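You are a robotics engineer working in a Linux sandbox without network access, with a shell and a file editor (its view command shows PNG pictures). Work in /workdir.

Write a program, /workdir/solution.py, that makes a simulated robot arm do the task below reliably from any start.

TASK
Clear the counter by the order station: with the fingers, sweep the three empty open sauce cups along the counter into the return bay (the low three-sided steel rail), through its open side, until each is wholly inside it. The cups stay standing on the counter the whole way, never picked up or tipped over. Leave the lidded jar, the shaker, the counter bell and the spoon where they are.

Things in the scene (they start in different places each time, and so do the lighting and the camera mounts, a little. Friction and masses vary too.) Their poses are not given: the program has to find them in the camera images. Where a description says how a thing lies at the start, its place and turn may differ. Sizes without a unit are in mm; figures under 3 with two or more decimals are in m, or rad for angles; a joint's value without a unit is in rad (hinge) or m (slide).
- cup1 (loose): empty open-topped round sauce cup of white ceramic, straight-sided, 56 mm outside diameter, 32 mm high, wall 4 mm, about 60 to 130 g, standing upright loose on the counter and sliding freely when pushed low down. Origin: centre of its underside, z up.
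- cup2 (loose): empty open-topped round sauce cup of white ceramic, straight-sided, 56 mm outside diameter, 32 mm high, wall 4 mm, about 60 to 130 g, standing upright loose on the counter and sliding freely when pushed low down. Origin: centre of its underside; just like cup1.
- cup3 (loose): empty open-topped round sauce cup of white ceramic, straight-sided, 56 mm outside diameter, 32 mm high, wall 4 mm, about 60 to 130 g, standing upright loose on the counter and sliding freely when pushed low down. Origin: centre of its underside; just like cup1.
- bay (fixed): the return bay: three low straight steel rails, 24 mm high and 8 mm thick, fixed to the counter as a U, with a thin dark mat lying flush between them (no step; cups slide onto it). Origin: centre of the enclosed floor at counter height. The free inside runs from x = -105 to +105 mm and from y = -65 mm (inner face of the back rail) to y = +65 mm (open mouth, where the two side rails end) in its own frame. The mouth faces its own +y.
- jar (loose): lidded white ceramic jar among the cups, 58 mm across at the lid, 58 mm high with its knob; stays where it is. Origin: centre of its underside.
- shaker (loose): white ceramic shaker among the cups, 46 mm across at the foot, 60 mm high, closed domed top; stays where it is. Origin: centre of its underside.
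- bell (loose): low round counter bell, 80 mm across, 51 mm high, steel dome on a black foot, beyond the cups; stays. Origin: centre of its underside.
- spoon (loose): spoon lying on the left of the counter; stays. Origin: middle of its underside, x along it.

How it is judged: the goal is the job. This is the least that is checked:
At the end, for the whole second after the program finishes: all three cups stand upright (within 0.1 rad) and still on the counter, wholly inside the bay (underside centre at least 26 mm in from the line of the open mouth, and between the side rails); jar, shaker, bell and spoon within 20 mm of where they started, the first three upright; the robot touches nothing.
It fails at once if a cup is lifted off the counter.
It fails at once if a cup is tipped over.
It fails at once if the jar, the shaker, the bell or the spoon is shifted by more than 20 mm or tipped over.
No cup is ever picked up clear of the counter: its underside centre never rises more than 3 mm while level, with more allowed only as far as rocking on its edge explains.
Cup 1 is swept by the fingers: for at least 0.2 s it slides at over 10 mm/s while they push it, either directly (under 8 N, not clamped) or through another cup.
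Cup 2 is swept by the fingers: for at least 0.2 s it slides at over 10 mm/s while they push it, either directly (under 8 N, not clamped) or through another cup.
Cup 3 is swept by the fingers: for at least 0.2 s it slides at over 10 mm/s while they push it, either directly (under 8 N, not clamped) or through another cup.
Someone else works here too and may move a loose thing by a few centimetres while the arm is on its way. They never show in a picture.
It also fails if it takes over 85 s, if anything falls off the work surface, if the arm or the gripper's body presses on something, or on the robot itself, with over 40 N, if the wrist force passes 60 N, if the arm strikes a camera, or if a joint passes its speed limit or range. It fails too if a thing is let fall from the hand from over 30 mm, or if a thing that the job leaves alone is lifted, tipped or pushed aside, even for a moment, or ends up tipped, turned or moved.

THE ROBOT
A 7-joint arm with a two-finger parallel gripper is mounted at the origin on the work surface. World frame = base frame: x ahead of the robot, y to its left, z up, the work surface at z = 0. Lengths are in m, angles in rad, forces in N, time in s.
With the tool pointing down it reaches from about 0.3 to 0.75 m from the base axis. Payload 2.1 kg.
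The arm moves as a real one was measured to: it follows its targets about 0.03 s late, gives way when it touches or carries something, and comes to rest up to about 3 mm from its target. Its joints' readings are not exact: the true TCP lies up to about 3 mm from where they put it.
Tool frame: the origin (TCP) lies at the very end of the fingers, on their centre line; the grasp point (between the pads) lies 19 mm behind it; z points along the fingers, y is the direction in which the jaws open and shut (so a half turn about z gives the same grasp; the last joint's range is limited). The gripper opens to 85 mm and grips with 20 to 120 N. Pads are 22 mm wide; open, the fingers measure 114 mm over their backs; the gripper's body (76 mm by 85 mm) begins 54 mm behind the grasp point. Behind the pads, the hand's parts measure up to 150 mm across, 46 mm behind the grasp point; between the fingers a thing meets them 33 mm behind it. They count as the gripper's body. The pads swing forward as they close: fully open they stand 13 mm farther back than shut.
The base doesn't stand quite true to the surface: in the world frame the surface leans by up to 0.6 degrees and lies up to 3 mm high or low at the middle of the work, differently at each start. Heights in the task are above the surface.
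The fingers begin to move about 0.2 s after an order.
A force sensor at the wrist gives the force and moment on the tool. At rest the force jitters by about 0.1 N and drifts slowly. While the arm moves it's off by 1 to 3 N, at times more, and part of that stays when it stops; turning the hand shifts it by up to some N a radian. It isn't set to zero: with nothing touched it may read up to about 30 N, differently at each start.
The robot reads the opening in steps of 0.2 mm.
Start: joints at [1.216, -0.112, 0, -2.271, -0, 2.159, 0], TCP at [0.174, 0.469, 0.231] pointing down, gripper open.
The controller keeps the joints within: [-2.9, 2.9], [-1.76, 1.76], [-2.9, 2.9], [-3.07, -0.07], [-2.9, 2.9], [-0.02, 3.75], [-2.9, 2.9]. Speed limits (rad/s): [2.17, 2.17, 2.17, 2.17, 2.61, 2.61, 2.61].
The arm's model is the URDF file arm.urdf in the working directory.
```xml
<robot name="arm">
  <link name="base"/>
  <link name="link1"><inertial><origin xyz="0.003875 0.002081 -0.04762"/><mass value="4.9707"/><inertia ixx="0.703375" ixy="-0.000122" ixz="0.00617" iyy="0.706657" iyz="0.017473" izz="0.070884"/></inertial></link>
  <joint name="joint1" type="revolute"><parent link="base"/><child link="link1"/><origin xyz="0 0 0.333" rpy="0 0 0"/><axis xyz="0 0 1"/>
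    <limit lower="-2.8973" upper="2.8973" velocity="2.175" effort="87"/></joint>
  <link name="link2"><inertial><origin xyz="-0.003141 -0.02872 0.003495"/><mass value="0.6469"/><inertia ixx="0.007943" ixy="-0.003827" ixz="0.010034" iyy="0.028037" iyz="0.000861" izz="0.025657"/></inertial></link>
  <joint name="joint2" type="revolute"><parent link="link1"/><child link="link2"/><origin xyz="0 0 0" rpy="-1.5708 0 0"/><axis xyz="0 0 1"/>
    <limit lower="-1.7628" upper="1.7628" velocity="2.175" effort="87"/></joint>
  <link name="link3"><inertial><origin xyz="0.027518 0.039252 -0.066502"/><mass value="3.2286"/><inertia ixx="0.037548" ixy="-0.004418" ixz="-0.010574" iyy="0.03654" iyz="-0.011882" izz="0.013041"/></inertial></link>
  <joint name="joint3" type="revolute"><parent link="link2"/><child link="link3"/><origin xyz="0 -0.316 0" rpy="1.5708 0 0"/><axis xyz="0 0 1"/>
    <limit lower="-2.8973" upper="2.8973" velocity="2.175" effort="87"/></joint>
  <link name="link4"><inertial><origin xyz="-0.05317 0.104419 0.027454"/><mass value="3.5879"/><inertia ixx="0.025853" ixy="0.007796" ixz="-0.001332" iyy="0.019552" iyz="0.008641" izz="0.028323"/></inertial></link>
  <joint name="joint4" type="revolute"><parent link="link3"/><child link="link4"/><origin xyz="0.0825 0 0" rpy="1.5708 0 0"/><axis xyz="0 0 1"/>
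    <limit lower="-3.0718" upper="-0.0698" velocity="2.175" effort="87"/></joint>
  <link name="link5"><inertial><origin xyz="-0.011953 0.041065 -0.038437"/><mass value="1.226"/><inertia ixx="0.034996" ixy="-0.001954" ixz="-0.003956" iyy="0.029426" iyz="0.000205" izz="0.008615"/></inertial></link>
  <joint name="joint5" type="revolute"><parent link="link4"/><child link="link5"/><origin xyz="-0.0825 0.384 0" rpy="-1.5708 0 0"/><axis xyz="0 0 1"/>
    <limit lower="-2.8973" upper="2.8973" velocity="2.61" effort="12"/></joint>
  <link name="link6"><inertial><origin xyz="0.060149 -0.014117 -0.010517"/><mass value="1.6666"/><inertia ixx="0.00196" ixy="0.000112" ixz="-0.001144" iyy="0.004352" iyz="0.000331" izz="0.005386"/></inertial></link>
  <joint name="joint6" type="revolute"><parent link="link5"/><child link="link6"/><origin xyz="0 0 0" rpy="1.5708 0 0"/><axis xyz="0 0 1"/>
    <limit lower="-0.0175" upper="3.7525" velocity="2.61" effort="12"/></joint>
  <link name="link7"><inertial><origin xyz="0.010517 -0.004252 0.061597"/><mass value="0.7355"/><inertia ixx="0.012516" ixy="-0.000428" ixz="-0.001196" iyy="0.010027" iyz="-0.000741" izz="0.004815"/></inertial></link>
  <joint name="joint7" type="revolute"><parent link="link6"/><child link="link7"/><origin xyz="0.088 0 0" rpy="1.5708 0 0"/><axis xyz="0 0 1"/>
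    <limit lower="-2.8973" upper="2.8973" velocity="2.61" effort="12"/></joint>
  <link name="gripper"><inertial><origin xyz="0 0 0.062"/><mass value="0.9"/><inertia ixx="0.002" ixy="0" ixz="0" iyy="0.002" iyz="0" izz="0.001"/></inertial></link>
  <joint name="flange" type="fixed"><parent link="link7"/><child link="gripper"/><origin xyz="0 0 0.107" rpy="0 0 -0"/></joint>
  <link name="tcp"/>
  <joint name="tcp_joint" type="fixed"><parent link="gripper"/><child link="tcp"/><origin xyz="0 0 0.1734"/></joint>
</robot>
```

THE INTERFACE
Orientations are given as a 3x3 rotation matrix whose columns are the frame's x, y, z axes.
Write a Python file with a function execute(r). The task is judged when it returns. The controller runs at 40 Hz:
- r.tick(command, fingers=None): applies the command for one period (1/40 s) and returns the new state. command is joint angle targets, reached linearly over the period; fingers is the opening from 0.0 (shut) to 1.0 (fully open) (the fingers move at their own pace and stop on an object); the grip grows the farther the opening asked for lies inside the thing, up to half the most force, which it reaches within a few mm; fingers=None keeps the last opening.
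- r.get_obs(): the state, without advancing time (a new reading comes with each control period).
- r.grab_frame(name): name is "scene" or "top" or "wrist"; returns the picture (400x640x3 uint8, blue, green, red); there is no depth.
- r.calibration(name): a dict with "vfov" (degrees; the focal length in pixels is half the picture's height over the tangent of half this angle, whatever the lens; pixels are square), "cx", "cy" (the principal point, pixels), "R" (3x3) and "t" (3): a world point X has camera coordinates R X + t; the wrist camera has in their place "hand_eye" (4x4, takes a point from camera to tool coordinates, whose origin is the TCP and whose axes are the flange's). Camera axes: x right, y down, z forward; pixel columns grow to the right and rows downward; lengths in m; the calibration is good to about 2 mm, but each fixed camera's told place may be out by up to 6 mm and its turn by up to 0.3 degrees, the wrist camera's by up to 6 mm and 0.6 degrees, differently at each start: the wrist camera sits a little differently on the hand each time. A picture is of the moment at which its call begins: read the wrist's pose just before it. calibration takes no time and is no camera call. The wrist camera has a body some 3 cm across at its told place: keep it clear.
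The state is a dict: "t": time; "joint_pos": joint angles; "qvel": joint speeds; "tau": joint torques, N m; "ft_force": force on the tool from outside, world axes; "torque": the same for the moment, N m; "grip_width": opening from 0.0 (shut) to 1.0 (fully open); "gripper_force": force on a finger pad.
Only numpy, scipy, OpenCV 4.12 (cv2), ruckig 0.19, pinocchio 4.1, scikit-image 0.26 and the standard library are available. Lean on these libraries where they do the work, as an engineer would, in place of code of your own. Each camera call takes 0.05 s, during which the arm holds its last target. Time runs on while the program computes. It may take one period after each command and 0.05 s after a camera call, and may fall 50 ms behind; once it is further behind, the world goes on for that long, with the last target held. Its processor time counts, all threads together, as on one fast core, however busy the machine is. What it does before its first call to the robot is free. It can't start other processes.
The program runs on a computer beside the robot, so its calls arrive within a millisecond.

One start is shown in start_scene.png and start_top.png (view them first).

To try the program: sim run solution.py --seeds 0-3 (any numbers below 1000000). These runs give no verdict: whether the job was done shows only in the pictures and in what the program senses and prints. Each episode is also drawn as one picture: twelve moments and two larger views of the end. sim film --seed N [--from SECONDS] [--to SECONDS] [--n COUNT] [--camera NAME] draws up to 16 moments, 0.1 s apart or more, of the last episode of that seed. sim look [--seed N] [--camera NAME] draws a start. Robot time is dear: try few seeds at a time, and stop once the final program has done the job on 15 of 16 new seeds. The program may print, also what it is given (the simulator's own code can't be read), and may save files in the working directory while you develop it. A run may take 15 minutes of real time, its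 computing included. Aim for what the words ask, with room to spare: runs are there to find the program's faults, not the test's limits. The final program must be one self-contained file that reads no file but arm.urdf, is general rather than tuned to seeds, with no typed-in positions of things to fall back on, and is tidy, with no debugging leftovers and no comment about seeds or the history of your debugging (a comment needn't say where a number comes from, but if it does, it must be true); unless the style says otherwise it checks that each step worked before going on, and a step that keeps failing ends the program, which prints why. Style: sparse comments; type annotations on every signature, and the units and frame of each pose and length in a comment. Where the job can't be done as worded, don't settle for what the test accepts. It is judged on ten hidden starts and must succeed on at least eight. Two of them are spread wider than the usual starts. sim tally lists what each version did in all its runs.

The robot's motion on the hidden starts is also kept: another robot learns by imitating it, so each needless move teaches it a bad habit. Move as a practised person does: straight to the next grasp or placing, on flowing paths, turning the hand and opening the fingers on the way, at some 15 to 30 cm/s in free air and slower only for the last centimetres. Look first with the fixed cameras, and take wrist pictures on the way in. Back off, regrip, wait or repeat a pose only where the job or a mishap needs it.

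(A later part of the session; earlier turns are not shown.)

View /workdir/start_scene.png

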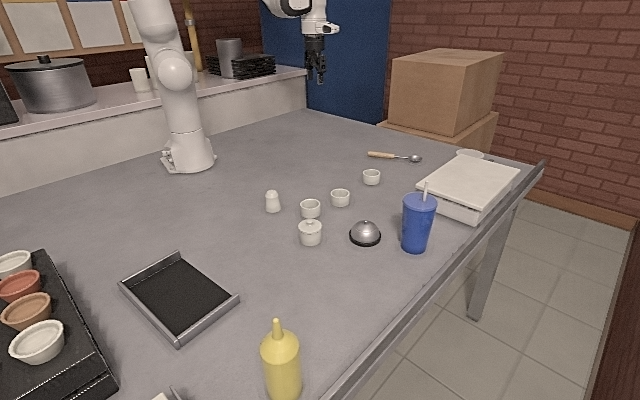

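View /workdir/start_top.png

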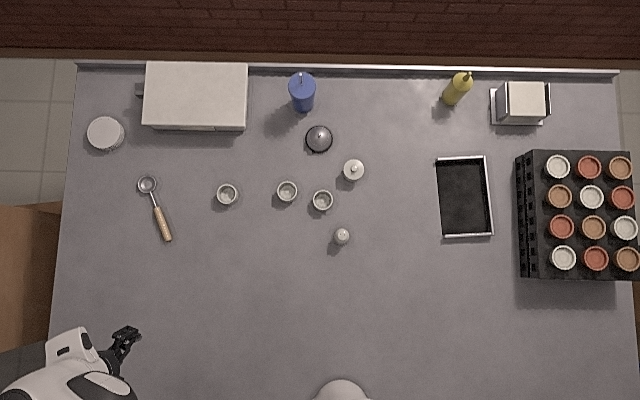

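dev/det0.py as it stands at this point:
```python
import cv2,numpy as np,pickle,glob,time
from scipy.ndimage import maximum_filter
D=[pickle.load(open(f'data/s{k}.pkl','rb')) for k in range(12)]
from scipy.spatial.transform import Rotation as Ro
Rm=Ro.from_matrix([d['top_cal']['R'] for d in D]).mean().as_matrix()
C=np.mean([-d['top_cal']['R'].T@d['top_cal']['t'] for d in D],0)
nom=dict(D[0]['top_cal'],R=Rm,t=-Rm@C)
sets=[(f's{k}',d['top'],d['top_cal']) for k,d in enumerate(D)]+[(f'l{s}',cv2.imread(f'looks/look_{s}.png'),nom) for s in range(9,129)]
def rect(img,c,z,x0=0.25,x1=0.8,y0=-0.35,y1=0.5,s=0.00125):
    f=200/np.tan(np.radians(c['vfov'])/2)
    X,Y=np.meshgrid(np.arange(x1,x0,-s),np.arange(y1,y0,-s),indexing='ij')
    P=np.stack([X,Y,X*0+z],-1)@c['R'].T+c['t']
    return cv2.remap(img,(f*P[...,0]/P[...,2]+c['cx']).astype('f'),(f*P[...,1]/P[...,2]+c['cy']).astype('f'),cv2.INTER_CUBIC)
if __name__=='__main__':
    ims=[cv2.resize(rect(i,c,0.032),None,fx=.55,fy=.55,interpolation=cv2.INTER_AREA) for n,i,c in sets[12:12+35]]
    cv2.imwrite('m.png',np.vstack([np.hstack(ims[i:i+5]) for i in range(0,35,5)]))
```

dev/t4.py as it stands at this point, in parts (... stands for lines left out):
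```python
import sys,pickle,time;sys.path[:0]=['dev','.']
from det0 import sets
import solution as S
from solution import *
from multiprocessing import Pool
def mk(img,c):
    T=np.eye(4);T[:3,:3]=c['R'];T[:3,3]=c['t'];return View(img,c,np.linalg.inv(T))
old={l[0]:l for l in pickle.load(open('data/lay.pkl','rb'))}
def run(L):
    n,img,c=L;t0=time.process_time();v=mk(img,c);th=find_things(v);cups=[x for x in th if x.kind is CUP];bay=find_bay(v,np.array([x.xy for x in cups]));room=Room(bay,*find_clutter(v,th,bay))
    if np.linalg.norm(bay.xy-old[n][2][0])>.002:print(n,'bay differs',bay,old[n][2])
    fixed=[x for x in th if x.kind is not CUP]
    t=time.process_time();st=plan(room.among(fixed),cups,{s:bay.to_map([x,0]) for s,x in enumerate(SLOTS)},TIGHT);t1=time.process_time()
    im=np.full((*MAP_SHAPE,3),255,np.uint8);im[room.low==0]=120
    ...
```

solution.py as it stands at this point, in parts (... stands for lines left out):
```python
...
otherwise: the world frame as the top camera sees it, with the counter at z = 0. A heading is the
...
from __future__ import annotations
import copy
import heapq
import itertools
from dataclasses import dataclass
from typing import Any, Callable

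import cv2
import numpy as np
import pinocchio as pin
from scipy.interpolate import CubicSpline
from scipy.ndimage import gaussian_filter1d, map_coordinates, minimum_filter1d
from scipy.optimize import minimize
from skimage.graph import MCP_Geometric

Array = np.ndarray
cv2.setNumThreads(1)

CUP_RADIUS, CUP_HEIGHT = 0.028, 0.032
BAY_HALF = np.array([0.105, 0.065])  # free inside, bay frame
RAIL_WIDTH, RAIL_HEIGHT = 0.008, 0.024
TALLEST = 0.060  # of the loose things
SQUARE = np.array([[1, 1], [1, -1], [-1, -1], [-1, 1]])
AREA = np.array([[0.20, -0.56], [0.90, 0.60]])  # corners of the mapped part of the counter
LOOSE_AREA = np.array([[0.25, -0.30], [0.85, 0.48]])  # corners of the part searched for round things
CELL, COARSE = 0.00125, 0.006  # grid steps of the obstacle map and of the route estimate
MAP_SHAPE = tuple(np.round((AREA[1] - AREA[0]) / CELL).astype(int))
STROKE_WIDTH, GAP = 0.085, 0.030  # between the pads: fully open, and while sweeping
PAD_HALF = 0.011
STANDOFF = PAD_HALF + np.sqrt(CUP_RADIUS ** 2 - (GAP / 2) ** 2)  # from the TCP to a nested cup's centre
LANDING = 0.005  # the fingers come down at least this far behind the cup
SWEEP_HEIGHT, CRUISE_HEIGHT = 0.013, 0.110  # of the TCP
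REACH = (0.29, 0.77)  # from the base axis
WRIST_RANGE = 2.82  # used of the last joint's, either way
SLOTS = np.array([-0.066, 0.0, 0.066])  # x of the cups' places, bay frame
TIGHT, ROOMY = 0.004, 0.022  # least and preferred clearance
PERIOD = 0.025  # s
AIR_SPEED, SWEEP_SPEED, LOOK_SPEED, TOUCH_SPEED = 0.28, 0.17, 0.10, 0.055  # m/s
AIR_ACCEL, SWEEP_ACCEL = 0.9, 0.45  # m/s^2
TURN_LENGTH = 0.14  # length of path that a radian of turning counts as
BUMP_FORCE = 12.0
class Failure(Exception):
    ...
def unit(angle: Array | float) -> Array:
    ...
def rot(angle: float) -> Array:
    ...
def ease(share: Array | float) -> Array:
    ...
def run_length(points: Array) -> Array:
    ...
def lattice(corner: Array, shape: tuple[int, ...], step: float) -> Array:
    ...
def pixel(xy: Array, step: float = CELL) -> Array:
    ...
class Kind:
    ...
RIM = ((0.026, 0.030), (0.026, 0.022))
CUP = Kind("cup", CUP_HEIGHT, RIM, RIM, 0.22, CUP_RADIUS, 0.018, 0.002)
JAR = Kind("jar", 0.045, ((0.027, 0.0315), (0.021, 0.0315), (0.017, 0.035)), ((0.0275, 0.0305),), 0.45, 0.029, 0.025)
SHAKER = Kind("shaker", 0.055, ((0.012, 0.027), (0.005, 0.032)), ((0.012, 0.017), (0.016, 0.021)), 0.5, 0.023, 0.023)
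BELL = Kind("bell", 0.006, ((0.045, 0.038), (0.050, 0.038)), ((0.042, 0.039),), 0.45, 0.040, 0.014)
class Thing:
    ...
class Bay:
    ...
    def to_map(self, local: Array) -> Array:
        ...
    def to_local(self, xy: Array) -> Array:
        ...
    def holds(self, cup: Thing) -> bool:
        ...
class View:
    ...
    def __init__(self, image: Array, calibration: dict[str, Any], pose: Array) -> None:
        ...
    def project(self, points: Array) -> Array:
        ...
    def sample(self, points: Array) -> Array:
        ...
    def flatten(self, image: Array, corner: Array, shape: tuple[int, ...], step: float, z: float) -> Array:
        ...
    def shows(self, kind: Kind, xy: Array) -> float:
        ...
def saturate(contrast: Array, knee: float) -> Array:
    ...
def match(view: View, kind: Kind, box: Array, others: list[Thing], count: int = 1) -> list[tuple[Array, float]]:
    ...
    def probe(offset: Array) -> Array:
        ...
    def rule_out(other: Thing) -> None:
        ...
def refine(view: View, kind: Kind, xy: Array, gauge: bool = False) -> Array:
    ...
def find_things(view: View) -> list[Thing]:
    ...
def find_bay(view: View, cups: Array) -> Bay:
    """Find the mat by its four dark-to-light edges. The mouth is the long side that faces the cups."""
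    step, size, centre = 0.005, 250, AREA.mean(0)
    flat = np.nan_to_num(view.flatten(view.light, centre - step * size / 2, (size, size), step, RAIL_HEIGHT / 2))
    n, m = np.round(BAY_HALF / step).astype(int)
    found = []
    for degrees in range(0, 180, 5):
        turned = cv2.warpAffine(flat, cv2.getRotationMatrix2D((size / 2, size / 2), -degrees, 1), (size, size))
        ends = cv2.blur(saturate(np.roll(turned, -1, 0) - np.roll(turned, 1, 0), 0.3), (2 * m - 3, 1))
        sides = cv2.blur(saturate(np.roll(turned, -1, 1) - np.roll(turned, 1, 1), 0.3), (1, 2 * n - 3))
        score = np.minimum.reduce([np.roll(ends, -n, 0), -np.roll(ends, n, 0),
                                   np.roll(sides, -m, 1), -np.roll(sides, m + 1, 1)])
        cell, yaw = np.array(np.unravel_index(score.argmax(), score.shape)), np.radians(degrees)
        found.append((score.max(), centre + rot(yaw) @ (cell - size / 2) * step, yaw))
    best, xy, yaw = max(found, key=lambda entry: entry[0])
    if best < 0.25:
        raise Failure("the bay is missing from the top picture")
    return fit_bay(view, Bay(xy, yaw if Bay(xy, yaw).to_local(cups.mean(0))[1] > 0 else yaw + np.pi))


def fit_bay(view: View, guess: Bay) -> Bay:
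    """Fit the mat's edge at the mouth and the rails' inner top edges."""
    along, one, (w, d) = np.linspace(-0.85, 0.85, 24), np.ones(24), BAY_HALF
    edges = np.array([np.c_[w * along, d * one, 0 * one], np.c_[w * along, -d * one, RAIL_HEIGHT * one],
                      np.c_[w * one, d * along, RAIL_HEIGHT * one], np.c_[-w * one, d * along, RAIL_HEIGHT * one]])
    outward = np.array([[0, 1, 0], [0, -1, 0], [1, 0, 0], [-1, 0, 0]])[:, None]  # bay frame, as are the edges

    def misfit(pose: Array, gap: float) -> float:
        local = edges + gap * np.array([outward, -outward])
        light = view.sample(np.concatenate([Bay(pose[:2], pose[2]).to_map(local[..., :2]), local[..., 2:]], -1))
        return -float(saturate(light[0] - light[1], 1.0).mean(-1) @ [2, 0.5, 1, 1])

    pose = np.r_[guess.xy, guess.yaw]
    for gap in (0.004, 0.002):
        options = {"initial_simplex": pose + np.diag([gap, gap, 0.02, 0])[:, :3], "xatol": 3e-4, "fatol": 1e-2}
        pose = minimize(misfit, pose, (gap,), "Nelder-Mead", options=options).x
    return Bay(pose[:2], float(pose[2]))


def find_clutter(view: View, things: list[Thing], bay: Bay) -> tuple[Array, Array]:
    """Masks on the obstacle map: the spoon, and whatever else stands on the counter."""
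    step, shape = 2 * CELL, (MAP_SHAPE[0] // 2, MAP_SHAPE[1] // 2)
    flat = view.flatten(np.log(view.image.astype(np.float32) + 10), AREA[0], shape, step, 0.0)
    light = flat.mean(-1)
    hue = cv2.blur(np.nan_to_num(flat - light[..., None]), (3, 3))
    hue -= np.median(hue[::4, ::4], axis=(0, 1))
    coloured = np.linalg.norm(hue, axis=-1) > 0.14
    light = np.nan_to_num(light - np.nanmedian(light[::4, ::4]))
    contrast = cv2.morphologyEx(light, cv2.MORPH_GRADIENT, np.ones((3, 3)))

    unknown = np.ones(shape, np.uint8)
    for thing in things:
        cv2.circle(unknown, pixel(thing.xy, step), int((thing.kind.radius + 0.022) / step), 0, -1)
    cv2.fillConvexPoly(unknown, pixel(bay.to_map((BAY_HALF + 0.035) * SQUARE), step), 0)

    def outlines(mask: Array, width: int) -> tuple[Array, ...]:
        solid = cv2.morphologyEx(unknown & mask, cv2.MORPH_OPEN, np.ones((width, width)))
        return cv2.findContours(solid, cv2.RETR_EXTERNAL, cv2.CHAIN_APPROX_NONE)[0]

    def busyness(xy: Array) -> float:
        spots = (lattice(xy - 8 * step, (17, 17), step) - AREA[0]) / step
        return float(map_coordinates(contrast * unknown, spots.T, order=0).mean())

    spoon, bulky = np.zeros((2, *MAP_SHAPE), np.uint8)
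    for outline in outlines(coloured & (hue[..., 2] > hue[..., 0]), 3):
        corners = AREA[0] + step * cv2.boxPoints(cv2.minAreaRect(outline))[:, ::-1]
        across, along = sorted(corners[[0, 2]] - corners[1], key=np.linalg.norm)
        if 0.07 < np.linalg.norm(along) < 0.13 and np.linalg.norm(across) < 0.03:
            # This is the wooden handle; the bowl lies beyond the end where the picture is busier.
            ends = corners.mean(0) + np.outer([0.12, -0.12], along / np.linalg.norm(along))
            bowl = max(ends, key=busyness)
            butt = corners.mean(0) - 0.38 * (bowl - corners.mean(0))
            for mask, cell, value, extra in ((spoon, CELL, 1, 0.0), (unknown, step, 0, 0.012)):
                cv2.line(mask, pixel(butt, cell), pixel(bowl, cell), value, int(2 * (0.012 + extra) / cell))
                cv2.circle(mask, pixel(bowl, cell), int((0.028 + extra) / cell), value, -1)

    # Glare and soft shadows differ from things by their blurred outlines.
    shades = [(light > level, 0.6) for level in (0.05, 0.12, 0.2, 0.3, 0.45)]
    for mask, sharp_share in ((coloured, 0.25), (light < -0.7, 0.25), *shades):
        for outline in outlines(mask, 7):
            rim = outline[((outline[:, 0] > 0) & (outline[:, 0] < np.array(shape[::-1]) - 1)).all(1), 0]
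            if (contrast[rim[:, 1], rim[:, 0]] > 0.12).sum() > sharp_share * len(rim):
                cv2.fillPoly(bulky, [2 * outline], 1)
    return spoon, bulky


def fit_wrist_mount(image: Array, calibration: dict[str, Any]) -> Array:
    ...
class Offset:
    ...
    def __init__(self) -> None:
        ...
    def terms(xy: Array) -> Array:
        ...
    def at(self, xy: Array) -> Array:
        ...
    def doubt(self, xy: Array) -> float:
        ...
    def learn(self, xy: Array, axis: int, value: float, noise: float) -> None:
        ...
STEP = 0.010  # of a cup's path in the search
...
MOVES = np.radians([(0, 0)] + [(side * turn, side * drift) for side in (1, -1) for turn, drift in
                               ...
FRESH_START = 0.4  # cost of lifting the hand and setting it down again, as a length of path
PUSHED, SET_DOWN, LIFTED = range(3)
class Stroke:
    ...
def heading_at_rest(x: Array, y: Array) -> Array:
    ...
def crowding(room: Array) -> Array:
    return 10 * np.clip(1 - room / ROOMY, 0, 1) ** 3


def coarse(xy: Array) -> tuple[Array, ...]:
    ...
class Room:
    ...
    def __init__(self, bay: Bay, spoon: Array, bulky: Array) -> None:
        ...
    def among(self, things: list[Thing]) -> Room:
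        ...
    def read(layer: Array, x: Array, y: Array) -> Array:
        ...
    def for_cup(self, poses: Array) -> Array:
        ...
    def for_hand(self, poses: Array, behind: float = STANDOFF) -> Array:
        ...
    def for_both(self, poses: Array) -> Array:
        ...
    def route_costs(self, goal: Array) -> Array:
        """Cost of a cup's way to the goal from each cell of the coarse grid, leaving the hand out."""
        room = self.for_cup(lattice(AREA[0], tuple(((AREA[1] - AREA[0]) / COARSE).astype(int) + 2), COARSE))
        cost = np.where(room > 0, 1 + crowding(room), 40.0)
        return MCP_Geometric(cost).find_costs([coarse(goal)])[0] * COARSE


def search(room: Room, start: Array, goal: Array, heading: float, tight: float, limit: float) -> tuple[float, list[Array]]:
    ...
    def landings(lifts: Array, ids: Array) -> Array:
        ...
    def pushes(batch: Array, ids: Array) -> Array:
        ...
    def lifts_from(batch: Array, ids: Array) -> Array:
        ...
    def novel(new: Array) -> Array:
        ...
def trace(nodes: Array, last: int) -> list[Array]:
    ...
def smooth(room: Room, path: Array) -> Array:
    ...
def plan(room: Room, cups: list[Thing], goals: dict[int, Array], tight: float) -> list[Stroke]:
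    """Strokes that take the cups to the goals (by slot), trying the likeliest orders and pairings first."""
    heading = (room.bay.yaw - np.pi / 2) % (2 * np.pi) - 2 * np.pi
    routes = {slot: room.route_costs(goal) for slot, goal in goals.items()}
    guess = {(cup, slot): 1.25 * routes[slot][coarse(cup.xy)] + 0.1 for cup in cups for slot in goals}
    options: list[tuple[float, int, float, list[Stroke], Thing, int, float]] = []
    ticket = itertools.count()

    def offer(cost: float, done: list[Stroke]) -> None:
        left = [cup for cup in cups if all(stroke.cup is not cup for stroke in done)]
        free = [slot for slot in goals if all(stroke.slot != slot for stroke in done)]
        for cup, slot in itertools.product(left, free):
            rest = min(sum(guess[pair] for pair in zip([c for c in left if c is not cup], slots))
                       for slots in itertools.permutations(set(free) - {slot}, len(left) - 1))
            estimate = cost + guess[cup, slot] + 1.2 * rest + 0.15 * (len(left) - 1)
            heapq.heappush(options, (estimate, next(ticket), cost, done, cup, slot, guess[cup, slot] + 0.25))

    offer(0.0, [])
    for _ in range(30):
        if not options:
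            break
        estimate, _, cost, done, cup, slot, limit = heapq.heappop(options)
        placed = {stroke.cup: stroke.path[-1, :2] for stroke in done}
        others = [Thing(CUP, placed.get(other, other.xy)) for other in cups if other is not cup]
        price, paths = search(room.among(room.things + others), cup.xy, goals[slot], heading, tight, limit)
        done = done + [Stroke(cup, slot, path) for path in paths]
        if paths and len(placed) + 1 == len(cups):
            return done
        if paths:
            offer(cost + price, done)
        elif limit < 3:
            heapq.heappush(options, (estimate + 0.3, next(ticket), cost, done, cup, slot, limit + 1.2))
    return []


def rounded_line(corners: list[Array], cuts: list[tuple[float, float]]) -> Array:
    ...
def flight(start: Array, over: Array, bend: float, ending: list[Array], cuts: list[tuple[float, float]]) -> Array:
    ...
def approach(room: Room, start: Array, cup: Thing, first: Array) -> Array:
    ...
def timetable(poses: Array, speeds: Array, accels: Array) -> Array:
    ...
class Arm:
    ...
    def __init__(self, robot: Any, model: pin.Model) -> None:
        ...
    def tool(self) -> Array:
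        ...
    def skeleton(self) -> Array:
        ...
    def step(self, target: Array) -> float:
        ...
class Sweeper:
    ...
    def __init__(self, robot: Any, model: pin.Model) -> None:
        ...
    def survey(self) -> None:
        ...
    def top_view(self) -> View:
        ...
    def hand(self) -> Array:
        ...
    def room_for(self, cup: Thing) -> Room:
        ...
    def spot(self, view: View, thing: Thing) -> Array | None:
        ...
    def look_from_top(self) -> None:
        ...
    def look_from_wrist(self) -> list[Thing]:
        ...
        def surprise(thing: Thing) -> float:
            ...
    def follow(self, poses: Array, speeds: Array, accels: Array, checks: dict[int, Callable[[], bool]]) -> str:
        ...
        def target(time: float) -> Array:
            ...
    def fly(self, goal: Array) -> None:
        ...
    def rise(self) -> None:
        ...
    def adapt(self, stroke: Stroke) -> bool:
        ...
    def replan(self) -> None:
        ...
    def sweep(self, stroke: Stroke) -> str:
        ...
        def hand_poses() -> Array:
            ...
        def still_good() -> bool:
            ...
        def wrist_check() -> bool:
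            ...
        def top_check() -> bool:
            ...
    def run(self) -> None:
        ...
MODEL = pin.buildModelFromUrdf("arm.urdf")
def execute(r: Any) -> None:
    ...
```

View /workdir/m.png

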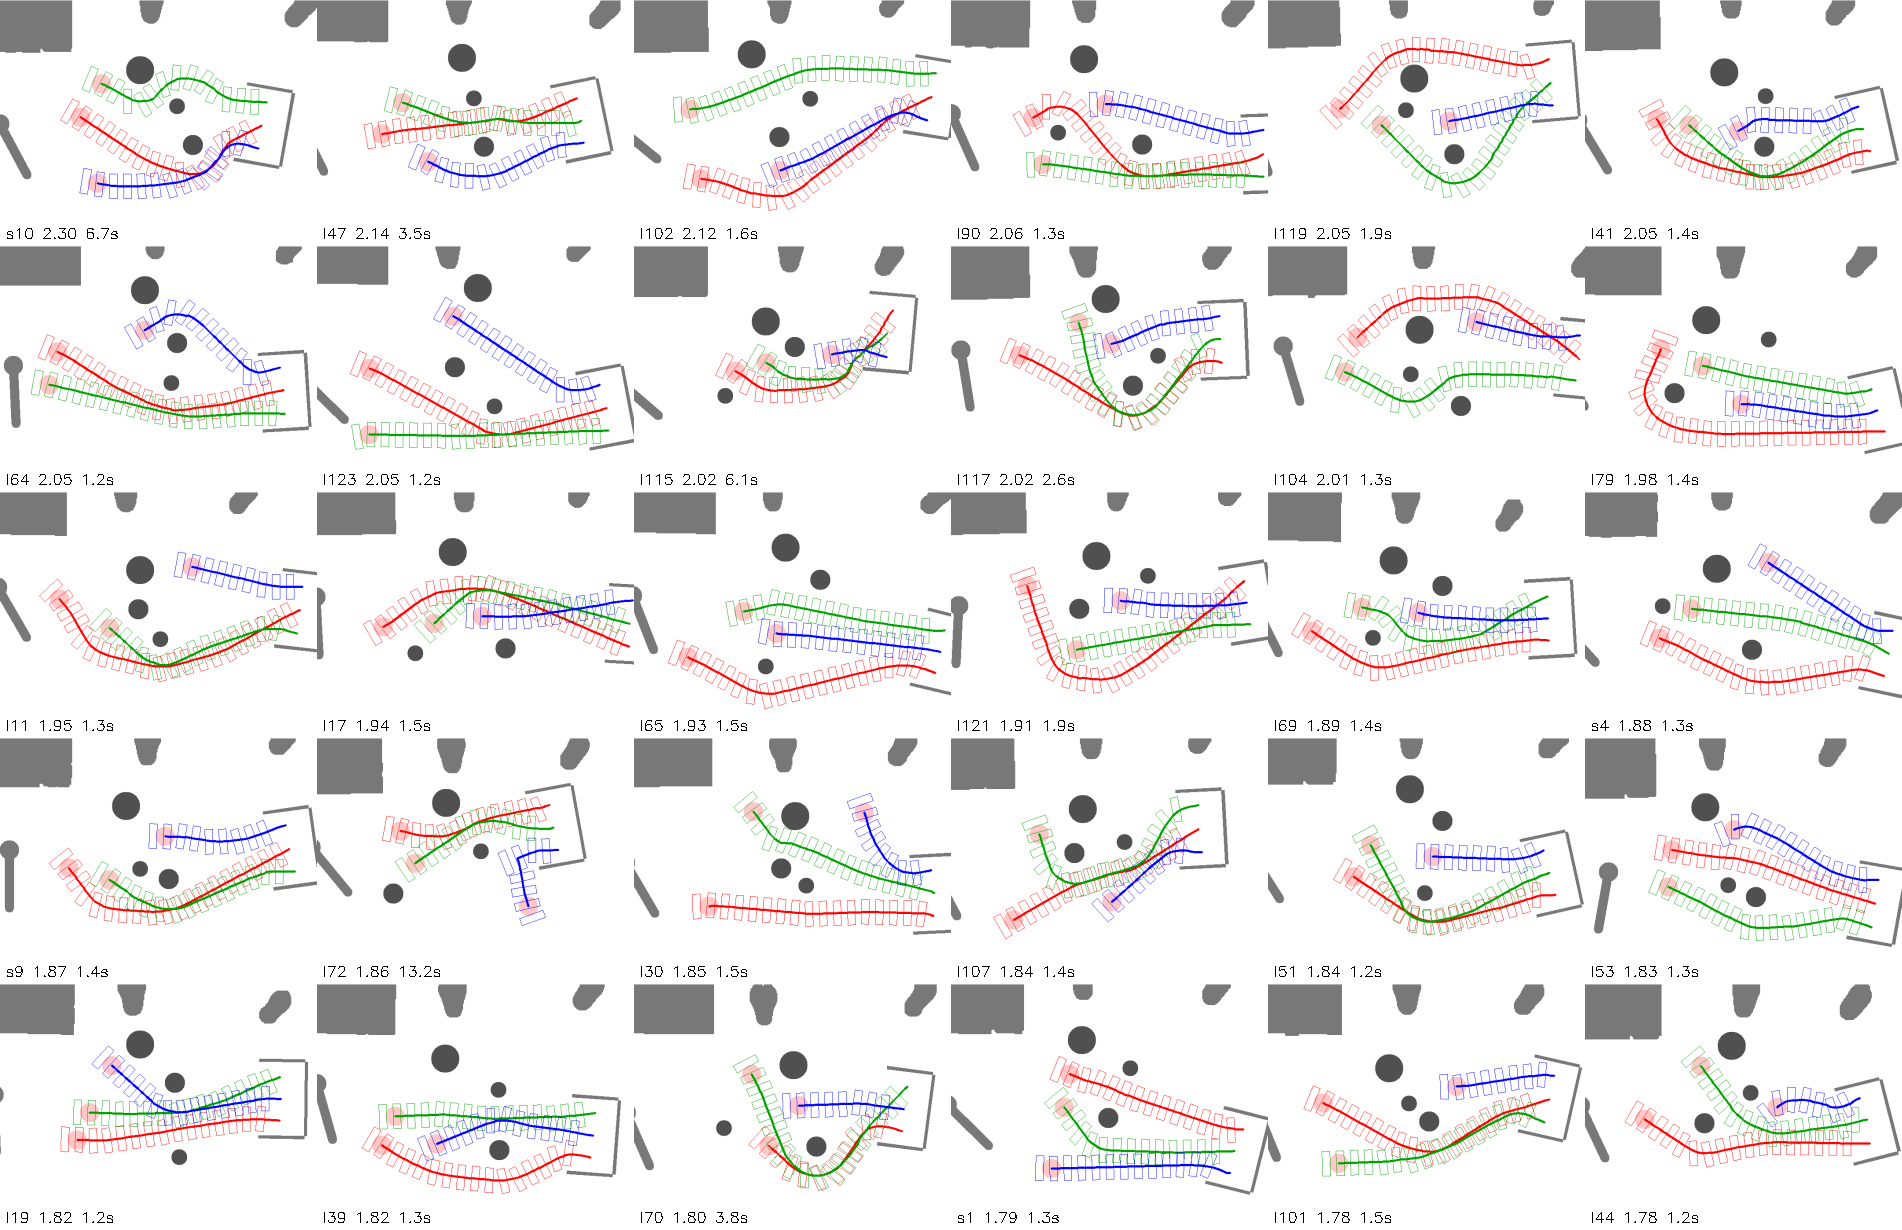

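```bash
cd /workdir; python3 - <<'E'
s=open('solution.py').read()
a=s.index("        ends = cv2.blur(saturate");b=s.index("        cell, yaw = np.array")
s=s[:a]+'''        ends = cv2.blur(saturate(np.roll(turned, -2, 0) - np.roll(turned, 2, 0), 0.3), (2 * m - 3, 1))
        sides = cv2.blur(saturate(np.roll(turned, -2, 1) - np.roll(turned, 2, 1), 0.3), (1, 2 * n - 3))
        edges = np.array([np.roll(ends, -n, 0), -np.roll(ends, n, 0), np.roll(sides, -m, 1), -np.roll(sides, m + 1, 1)])
        score = (edges.min(0) + edges.mean(0)) / 2
'''+s[b:]
s=s.replace("for gap in (0.004, 0.002):","for gap in (0.008, 0.004, 0.002):").replace("if best < 0.25:","if best < 0.3:")
open('solution.py','w').write(s)
open('dev/sdbg.py','w').write(s.replace("    if best < 0.3:","    global B;B=(best,max(f[0] for f in found if np.linalg.norm(f[1]-xy)>.05))\n    if best < 0.3:"))
E
cat > dev/t5.py <<'E'
import sys,pickle,time;sys.path[:0]=['dev','.']
from det0 import sets
import sdbg as S
from sdbg import *
def mk(img,c):
    T=np.eye(4);T[:3,:3]=c['R'];T[:3,3]=c['t'];return View(img,c,np.linalg.inv(T))
old={l[0]:l for l in pickle.load(open('data/lay.pkl','rb'))}
B=[];ims=[]
for n,img,c in sets:
    v=mk(img,c);t=time.process_time();bay=find_bay(v,np.array([[.55,.15]]));t=time.process_time()-t;B.append(S.B)
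    df=np.linalg.norm(bay.xy-old[n][2][0])>.002
    if df:print(n,bay,old[n][2])
    if n[0]=='s' or df or n=='l102':
        im=v.flatten(img,bay.xy-.14,(280,280),.001,RAIL_HEIGHT)
        P=np.round((bay.to_map(BAY_HALF*SQUARE)-bay.xy+.14)/.001).astype(np.int32)[:,::-1].copy()
        cv2.polylines(im,[P],False,(0,0,255),1);ims.append(im[::-1,::-1])
print(np.percentile(B,[0,5,50,95,100],axis=0),t)
while len(ims)%6:ims.append(ims[0]*0)
cv2.imwrite('m.png',np.vstack([np.hstack(ims[i:i+6]) for i in range(0,len(ims),6)]))
E
export OMP_NUM_THREADS=1 OPENBLAS_NUM_THREADS=1; python3 dev/t5.py; cp m.png m2.png; python3 dev/t4.py
```

View /workdir/m2.png

View /workdir/m.png

```text
l26 Bay(xy=array([ 0.46479928, -0.34391594]), yaw=-0.05162319134412177) (array([ 0.46407673, -0.35558088]), 6.231767578929039)
l29 Bay(xy=array([ 0.59152037, -0.23135702]), yaw=0.08681402058872262) (array([ 0.60606569, -0.23007438]), 0.08471045223412113)
l47 Bay(xy=array([ 0.56944241, -0.24739968]), yaw=0.20617805860223154) (array([ 0.55913515, -0.2496147 ]), 0.20441024617082978)
l51 Bay(xy=array([ 0.52667507, -0.30170952]), yaw=0.21658363088300758) (array([ 0.51457056, -0.30415313]), 0.21683966459190454)
l63 Bay(xy=array([ 0.62952487, -0.30865663]), yaw=6.111028421201049) (array([ 0.62779338, -0.31797208]), 6.111915410650848)
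l72 Bay(xy=array([ 0.63231371, -0.17864953]), yaw=0.1795897394181475) (array([ 0.6482406 , -0.17592371]), 0.18004666136504033)
l76 Bay(xy=array([ 0.46080856, -0.33729995]), yaw=6.108535319345912) (array([ 0.4590968 , -0.34810278]), 6.113474652683398)
l84 Bay(xy=array([ 0.51758443, -0.21361562]), yaw=6.069079449921087) (array([ 0.51556686, -0.22196084]), 6.068672774968199)
l85 Bay(xy=array([ 0.59563255, -0.32992903]), yaw=0.1563534853881408) (array([ 0.58361984, -0.33192669]), 0.15933530332871287)
l102 Bay(xy=array([ 0.62494264, -0.33531644]), yaw=6.130209663525884) (array([ 0.62301019, -0.34683202]), 6.122996002254372)
l111 Bay(xy=array([ 0.5230869 , -0.34723489]), yaw=0.09953013520321476) (array([ 0.51220754, -0.34827664]), 0.10049905067506305)
l118 Bay(xy=array([ 0.50496334, -0.15529336]), yaw=6.064911628946316) (array([ 0.50341093, -0.16283928]), 6.070168820577483)
l123 Bay(xy=array([ 0.454252  , -0.31732006]), yaw=0.1866623838618965) (array([ 0.44192848, -0.31961458]), 0.18779096187946726)
[[0.52219146 0.27737409]
 [0.68655957 0.28753055]
 [0.76503161 0.35637897]
 [0.79653025 0.48384092]
 [0.81637633 0.54267645]] 0.11129097500000285
l26 bay differs Bay(xy=array([ 0.46479928, -0.34391594]), yaw=-0.05162319134412177) (array([ 0.46407673, -0.35558088]), 6.231767578929039)
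l47 bay differs Bay(xy=array([ 0.56944241, -0.24739968]), yaw=0.20617805860223154) (array([ 0.55913515, -0.2496147 ]), 0.20441024617082978)
l72 bay differs Bay(xy=array([ 0.63231371, -0.17864953]), yaw=0.1795897394181475) (array([ 0.6482406 , -0.17592371]), 0.18004666136504033)
l76 bay differs Bay(xy=array([ 0.46080856, -0.33729995]), yaw=6.108535319345912) (array([ 0.4590968 , -0.34810278]), 6.113474652683398)
l84 bay differs Bay(xy=array([ 0.51758443, -0.21361562]), yaw=6.069079449921087) (array([ 0.51556686, -0.22196084]), 6.068672774968199)
l85 bay differs Bay(xy=array([ 0.59563255, -0.32992903]), yaw=0.1563534853881408) (array([ 0.58361984, -0.33192669]), 0.15933530332871287)
l111 bay differs Bay(xy=array([ 0.5230869 , -0.34723489]), yaw=0.09953013520321476) (array([ 0.51220754, -0.34827664]), 0.10049905067506305)
l29 bay differs Bay(xy=array([ 0.59152037, -0.23135702]), yaw=0.08681402058872262) (array([ 0.60606569, -0.23007438]), 0.08471045223412113)
l51 bay differs Bay(xy=array([ 0.52667507, -0.30170952]), yaw=0.21658363088300758) (array([ 0.51457056, -0.30415313]), 0.21683966459190454)
l63 bay differs Bay(xy=array([ 0.62952487, -0.30865663]), yaw=6.111028421201049) (array([ 0.62779338, -0.31797208]), 6.111915410650848)
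l102 bay differs Bay(xy=array([ 0.62494264, -0.33531644]), yaw=6.130209663525884) (array([ 0.62301019, -0.34683202]), 6.122996002254372)
l118 bay differs Bay(xy=array([ 0.50496334, -0.15529336]), yaw=6.064911628946316) (array([ 0.50341093, -0.16283928]), 6.070168820577483)
l123 bay differs Bay(xy=array([ 0.454252  , -0.31732006]), yaw=0.1866623838618965) (array([ 0.44192848, -0.31961458]), 0.18779096187946726)
strokes [  0   0   0 131   1] plan time [ 0.3537  0.4517  0.5352  0.6502  1.2683 10.7601] see 0.2618 clear [0.0039 0.0055 0.0097 0.0139 0.0152] len [1.2469 1.6553]
```

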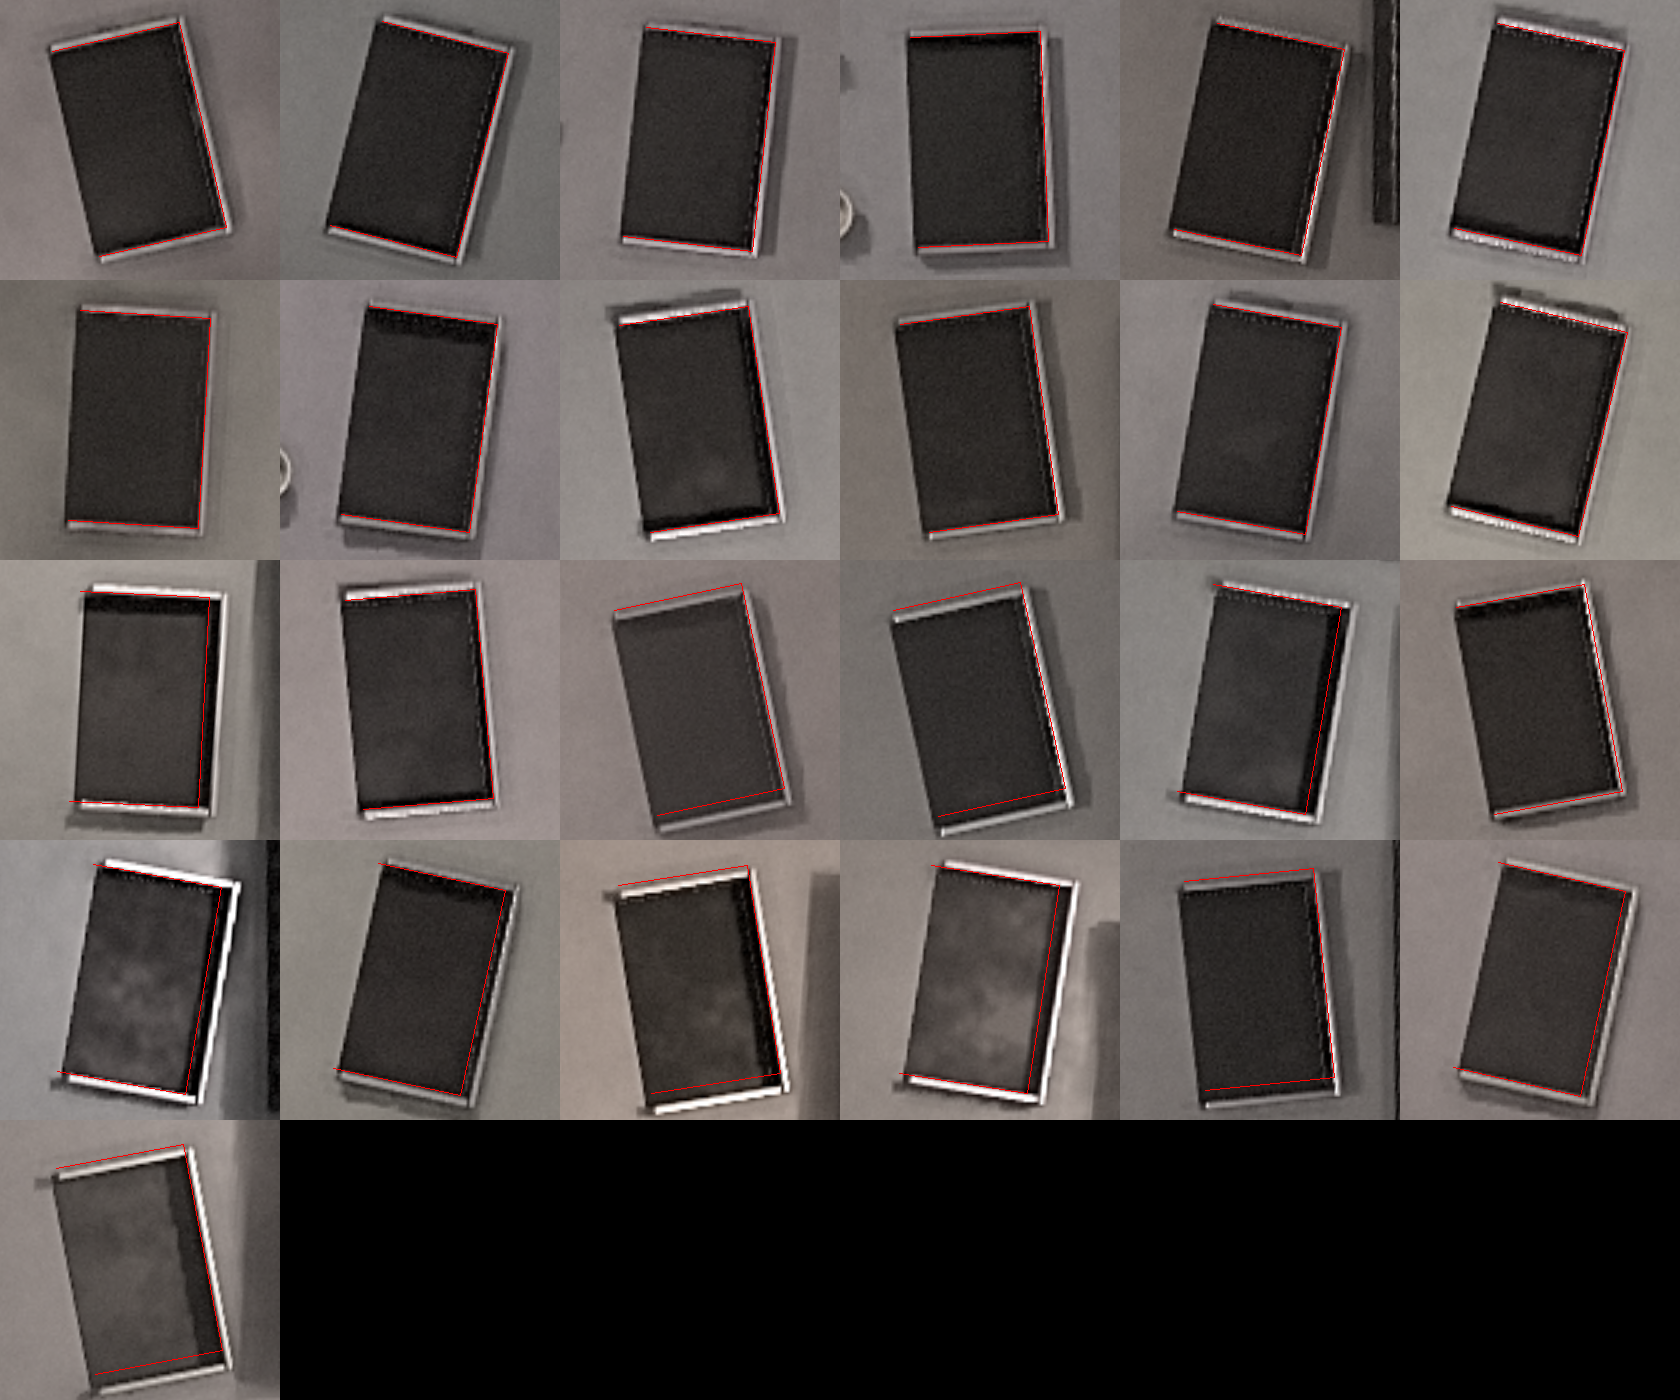

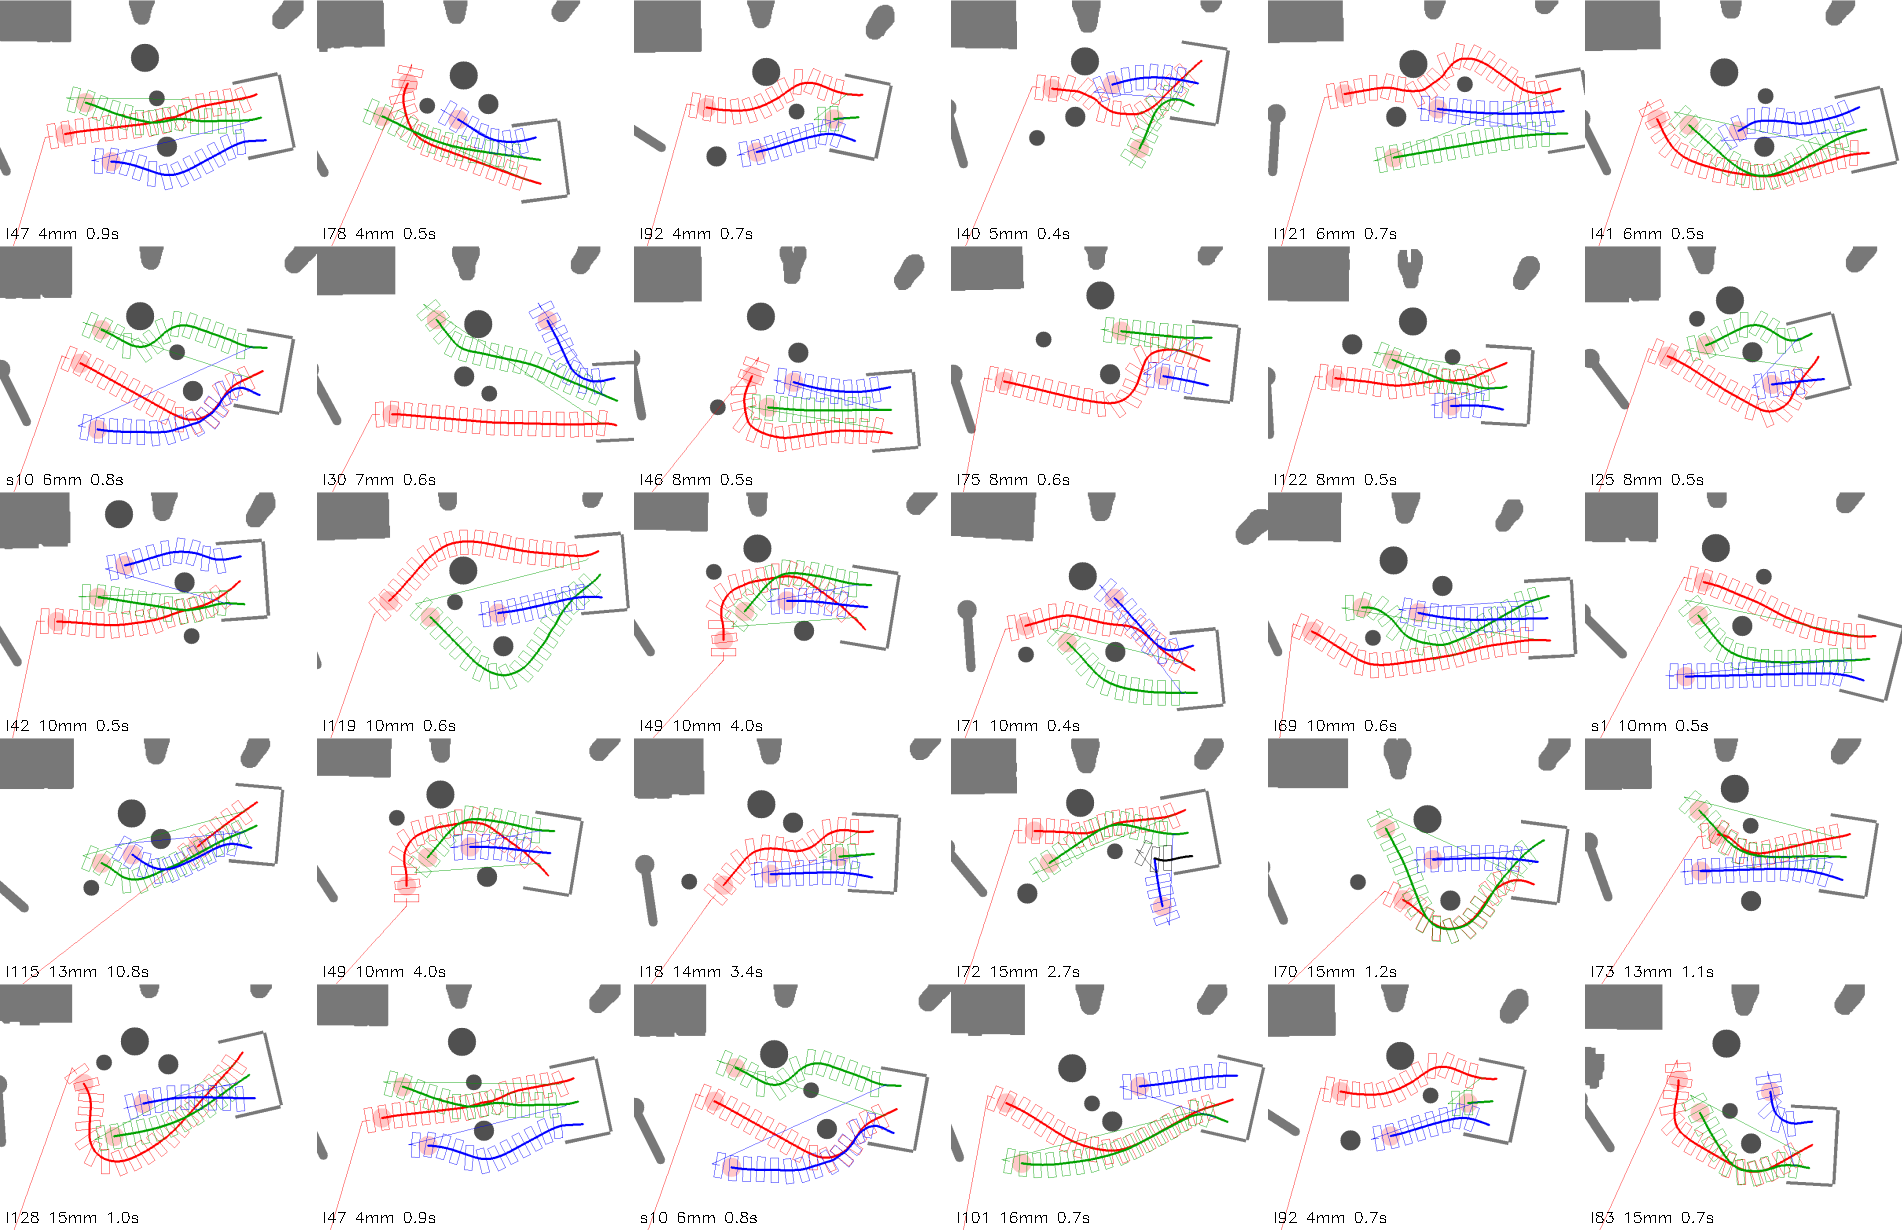

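```bash
cd /workdir; python3 - <<'E'
s=open('solution.py').read()
a=s.index("    def misfit(pose");b=s.index("def find_clutter")
s=s[:a]+'''    bay = guess
    for step, reach, gap in ((0.002, 8, 0.0025), (0.0005, 3, 0.002)):
        shifts = lattice(np.array([-reach, -reach, 0]) * step, (2 * reach + 1, 2 * reach + 1, 1), step).reshape(-1, 3)
        local, fits = edges + gap * np.array([outward, -outward]), []
        for yaw in bay.yaw + 10 * step * np.arange(-4, 5):
            points = np.concatenate([Bay(bay.xy, yaw).to_map(local[..., :2]), local[..., 2:]], -1)
            light = view.sample(points + shifts[:, None, None, None])
            score = saturate(light[:, 0] - light[:, 1], 1.0).mean(-1) @ [2, 0.5, 1, 1]
            fits.append((score.max(), Bay(bay.xy + shifts[score.argmax(), :2], yaw)))
        bay = max(fits, key=lambda fit: fit[0])[1]
    return bay


'''+s[b:]
s=s.replace("def fit_bay(view: View, guess: Bay)","def fit_bay(view: View, bay: Bay)").replace("    bay = guess\n","").replace("from scipy.optimize import minimize\n","")
s=s.replace("return 10 * np.clip(1 - room / ROOMY, 0, 1) ** 3","return 55 * np.clip(1 - room / ROOMY, 0, 1) ** 5")
s=s.replace("cost = np.where(room > 0, 1 + crowding(room), 40.0)","cost = np.where(room > 0, 1 + crowding(room), 100.0)")
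s=s.replace("guess = {(cup, slot): 1.25 * routes[slot][coarse(cup.xy)] + 0.1","guess = {(cup, slot): 1.1 * routes[slot][coarse(cup.xy)] + 0.07")
s=s.replace("estimate = cost + guess[cup, slot] + 1.2 * rest + 0.15 * (len(left) - 1)","estimate = cost + guess[cup, slot] + 1.02 * rest + 0.05 * (len(left) - 1)")
s=s.replace("        if paths and len(placed) + 1 == len(cups):\n            return done\n        if paths:","        if paths and len(placed) + 1 == len(cups):\n            return done\n        if paths:")
open('solution.py','w').write(s)
open('dev/sdbg.py','w').write(s.replace("    if best < 0.3:","    global B;B=(best,max(f[0] for f in found if np.linalg.norm(f[1]-xy)>.05))\n    if best < 0.3:"))
E
sed -i "s/    if np.linalg.norm(bay.xy-old.*//" dev/t4.py
export OMP_NUM_THREADS=1 OPENBLAS_NUM_THREADS=1; python3 dev/t5.py; cp m.png m2.png; python3 dev/t4.py
```

View /workdir/m.png

```text
l29 Bay(xy=array([ 0.59123186, -0.23124134]), yaw=np.float64(0.08726646259971647)) (array([ 0.60606569, -0.23007438]), 0.08471045223412113)
l72 Bay(xy=array([ 0.63213054, -0.17875898]), yaw=np.float64(0.17953292519943295)) (array([ 0.6482406 , -0.17592371]), 0.18004666136504033)
[[0.52219146 0.27737409]
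 [0.68655957 0.28753055]
 [0.76503161 0.35637897]
 [0.79653025 0.48384092]
 [0.81637633 0.54267645]] 0.15394327199999935
strokes [  1   0   0 130   1] plan time [ 0.3504  0.4562  0.6039  1.2013  4.3642 30.1554] see 0.2455 clear [0.0046 0.0101 0.0128 0.0139 0.0148] len [1.2356 1.6656]
```

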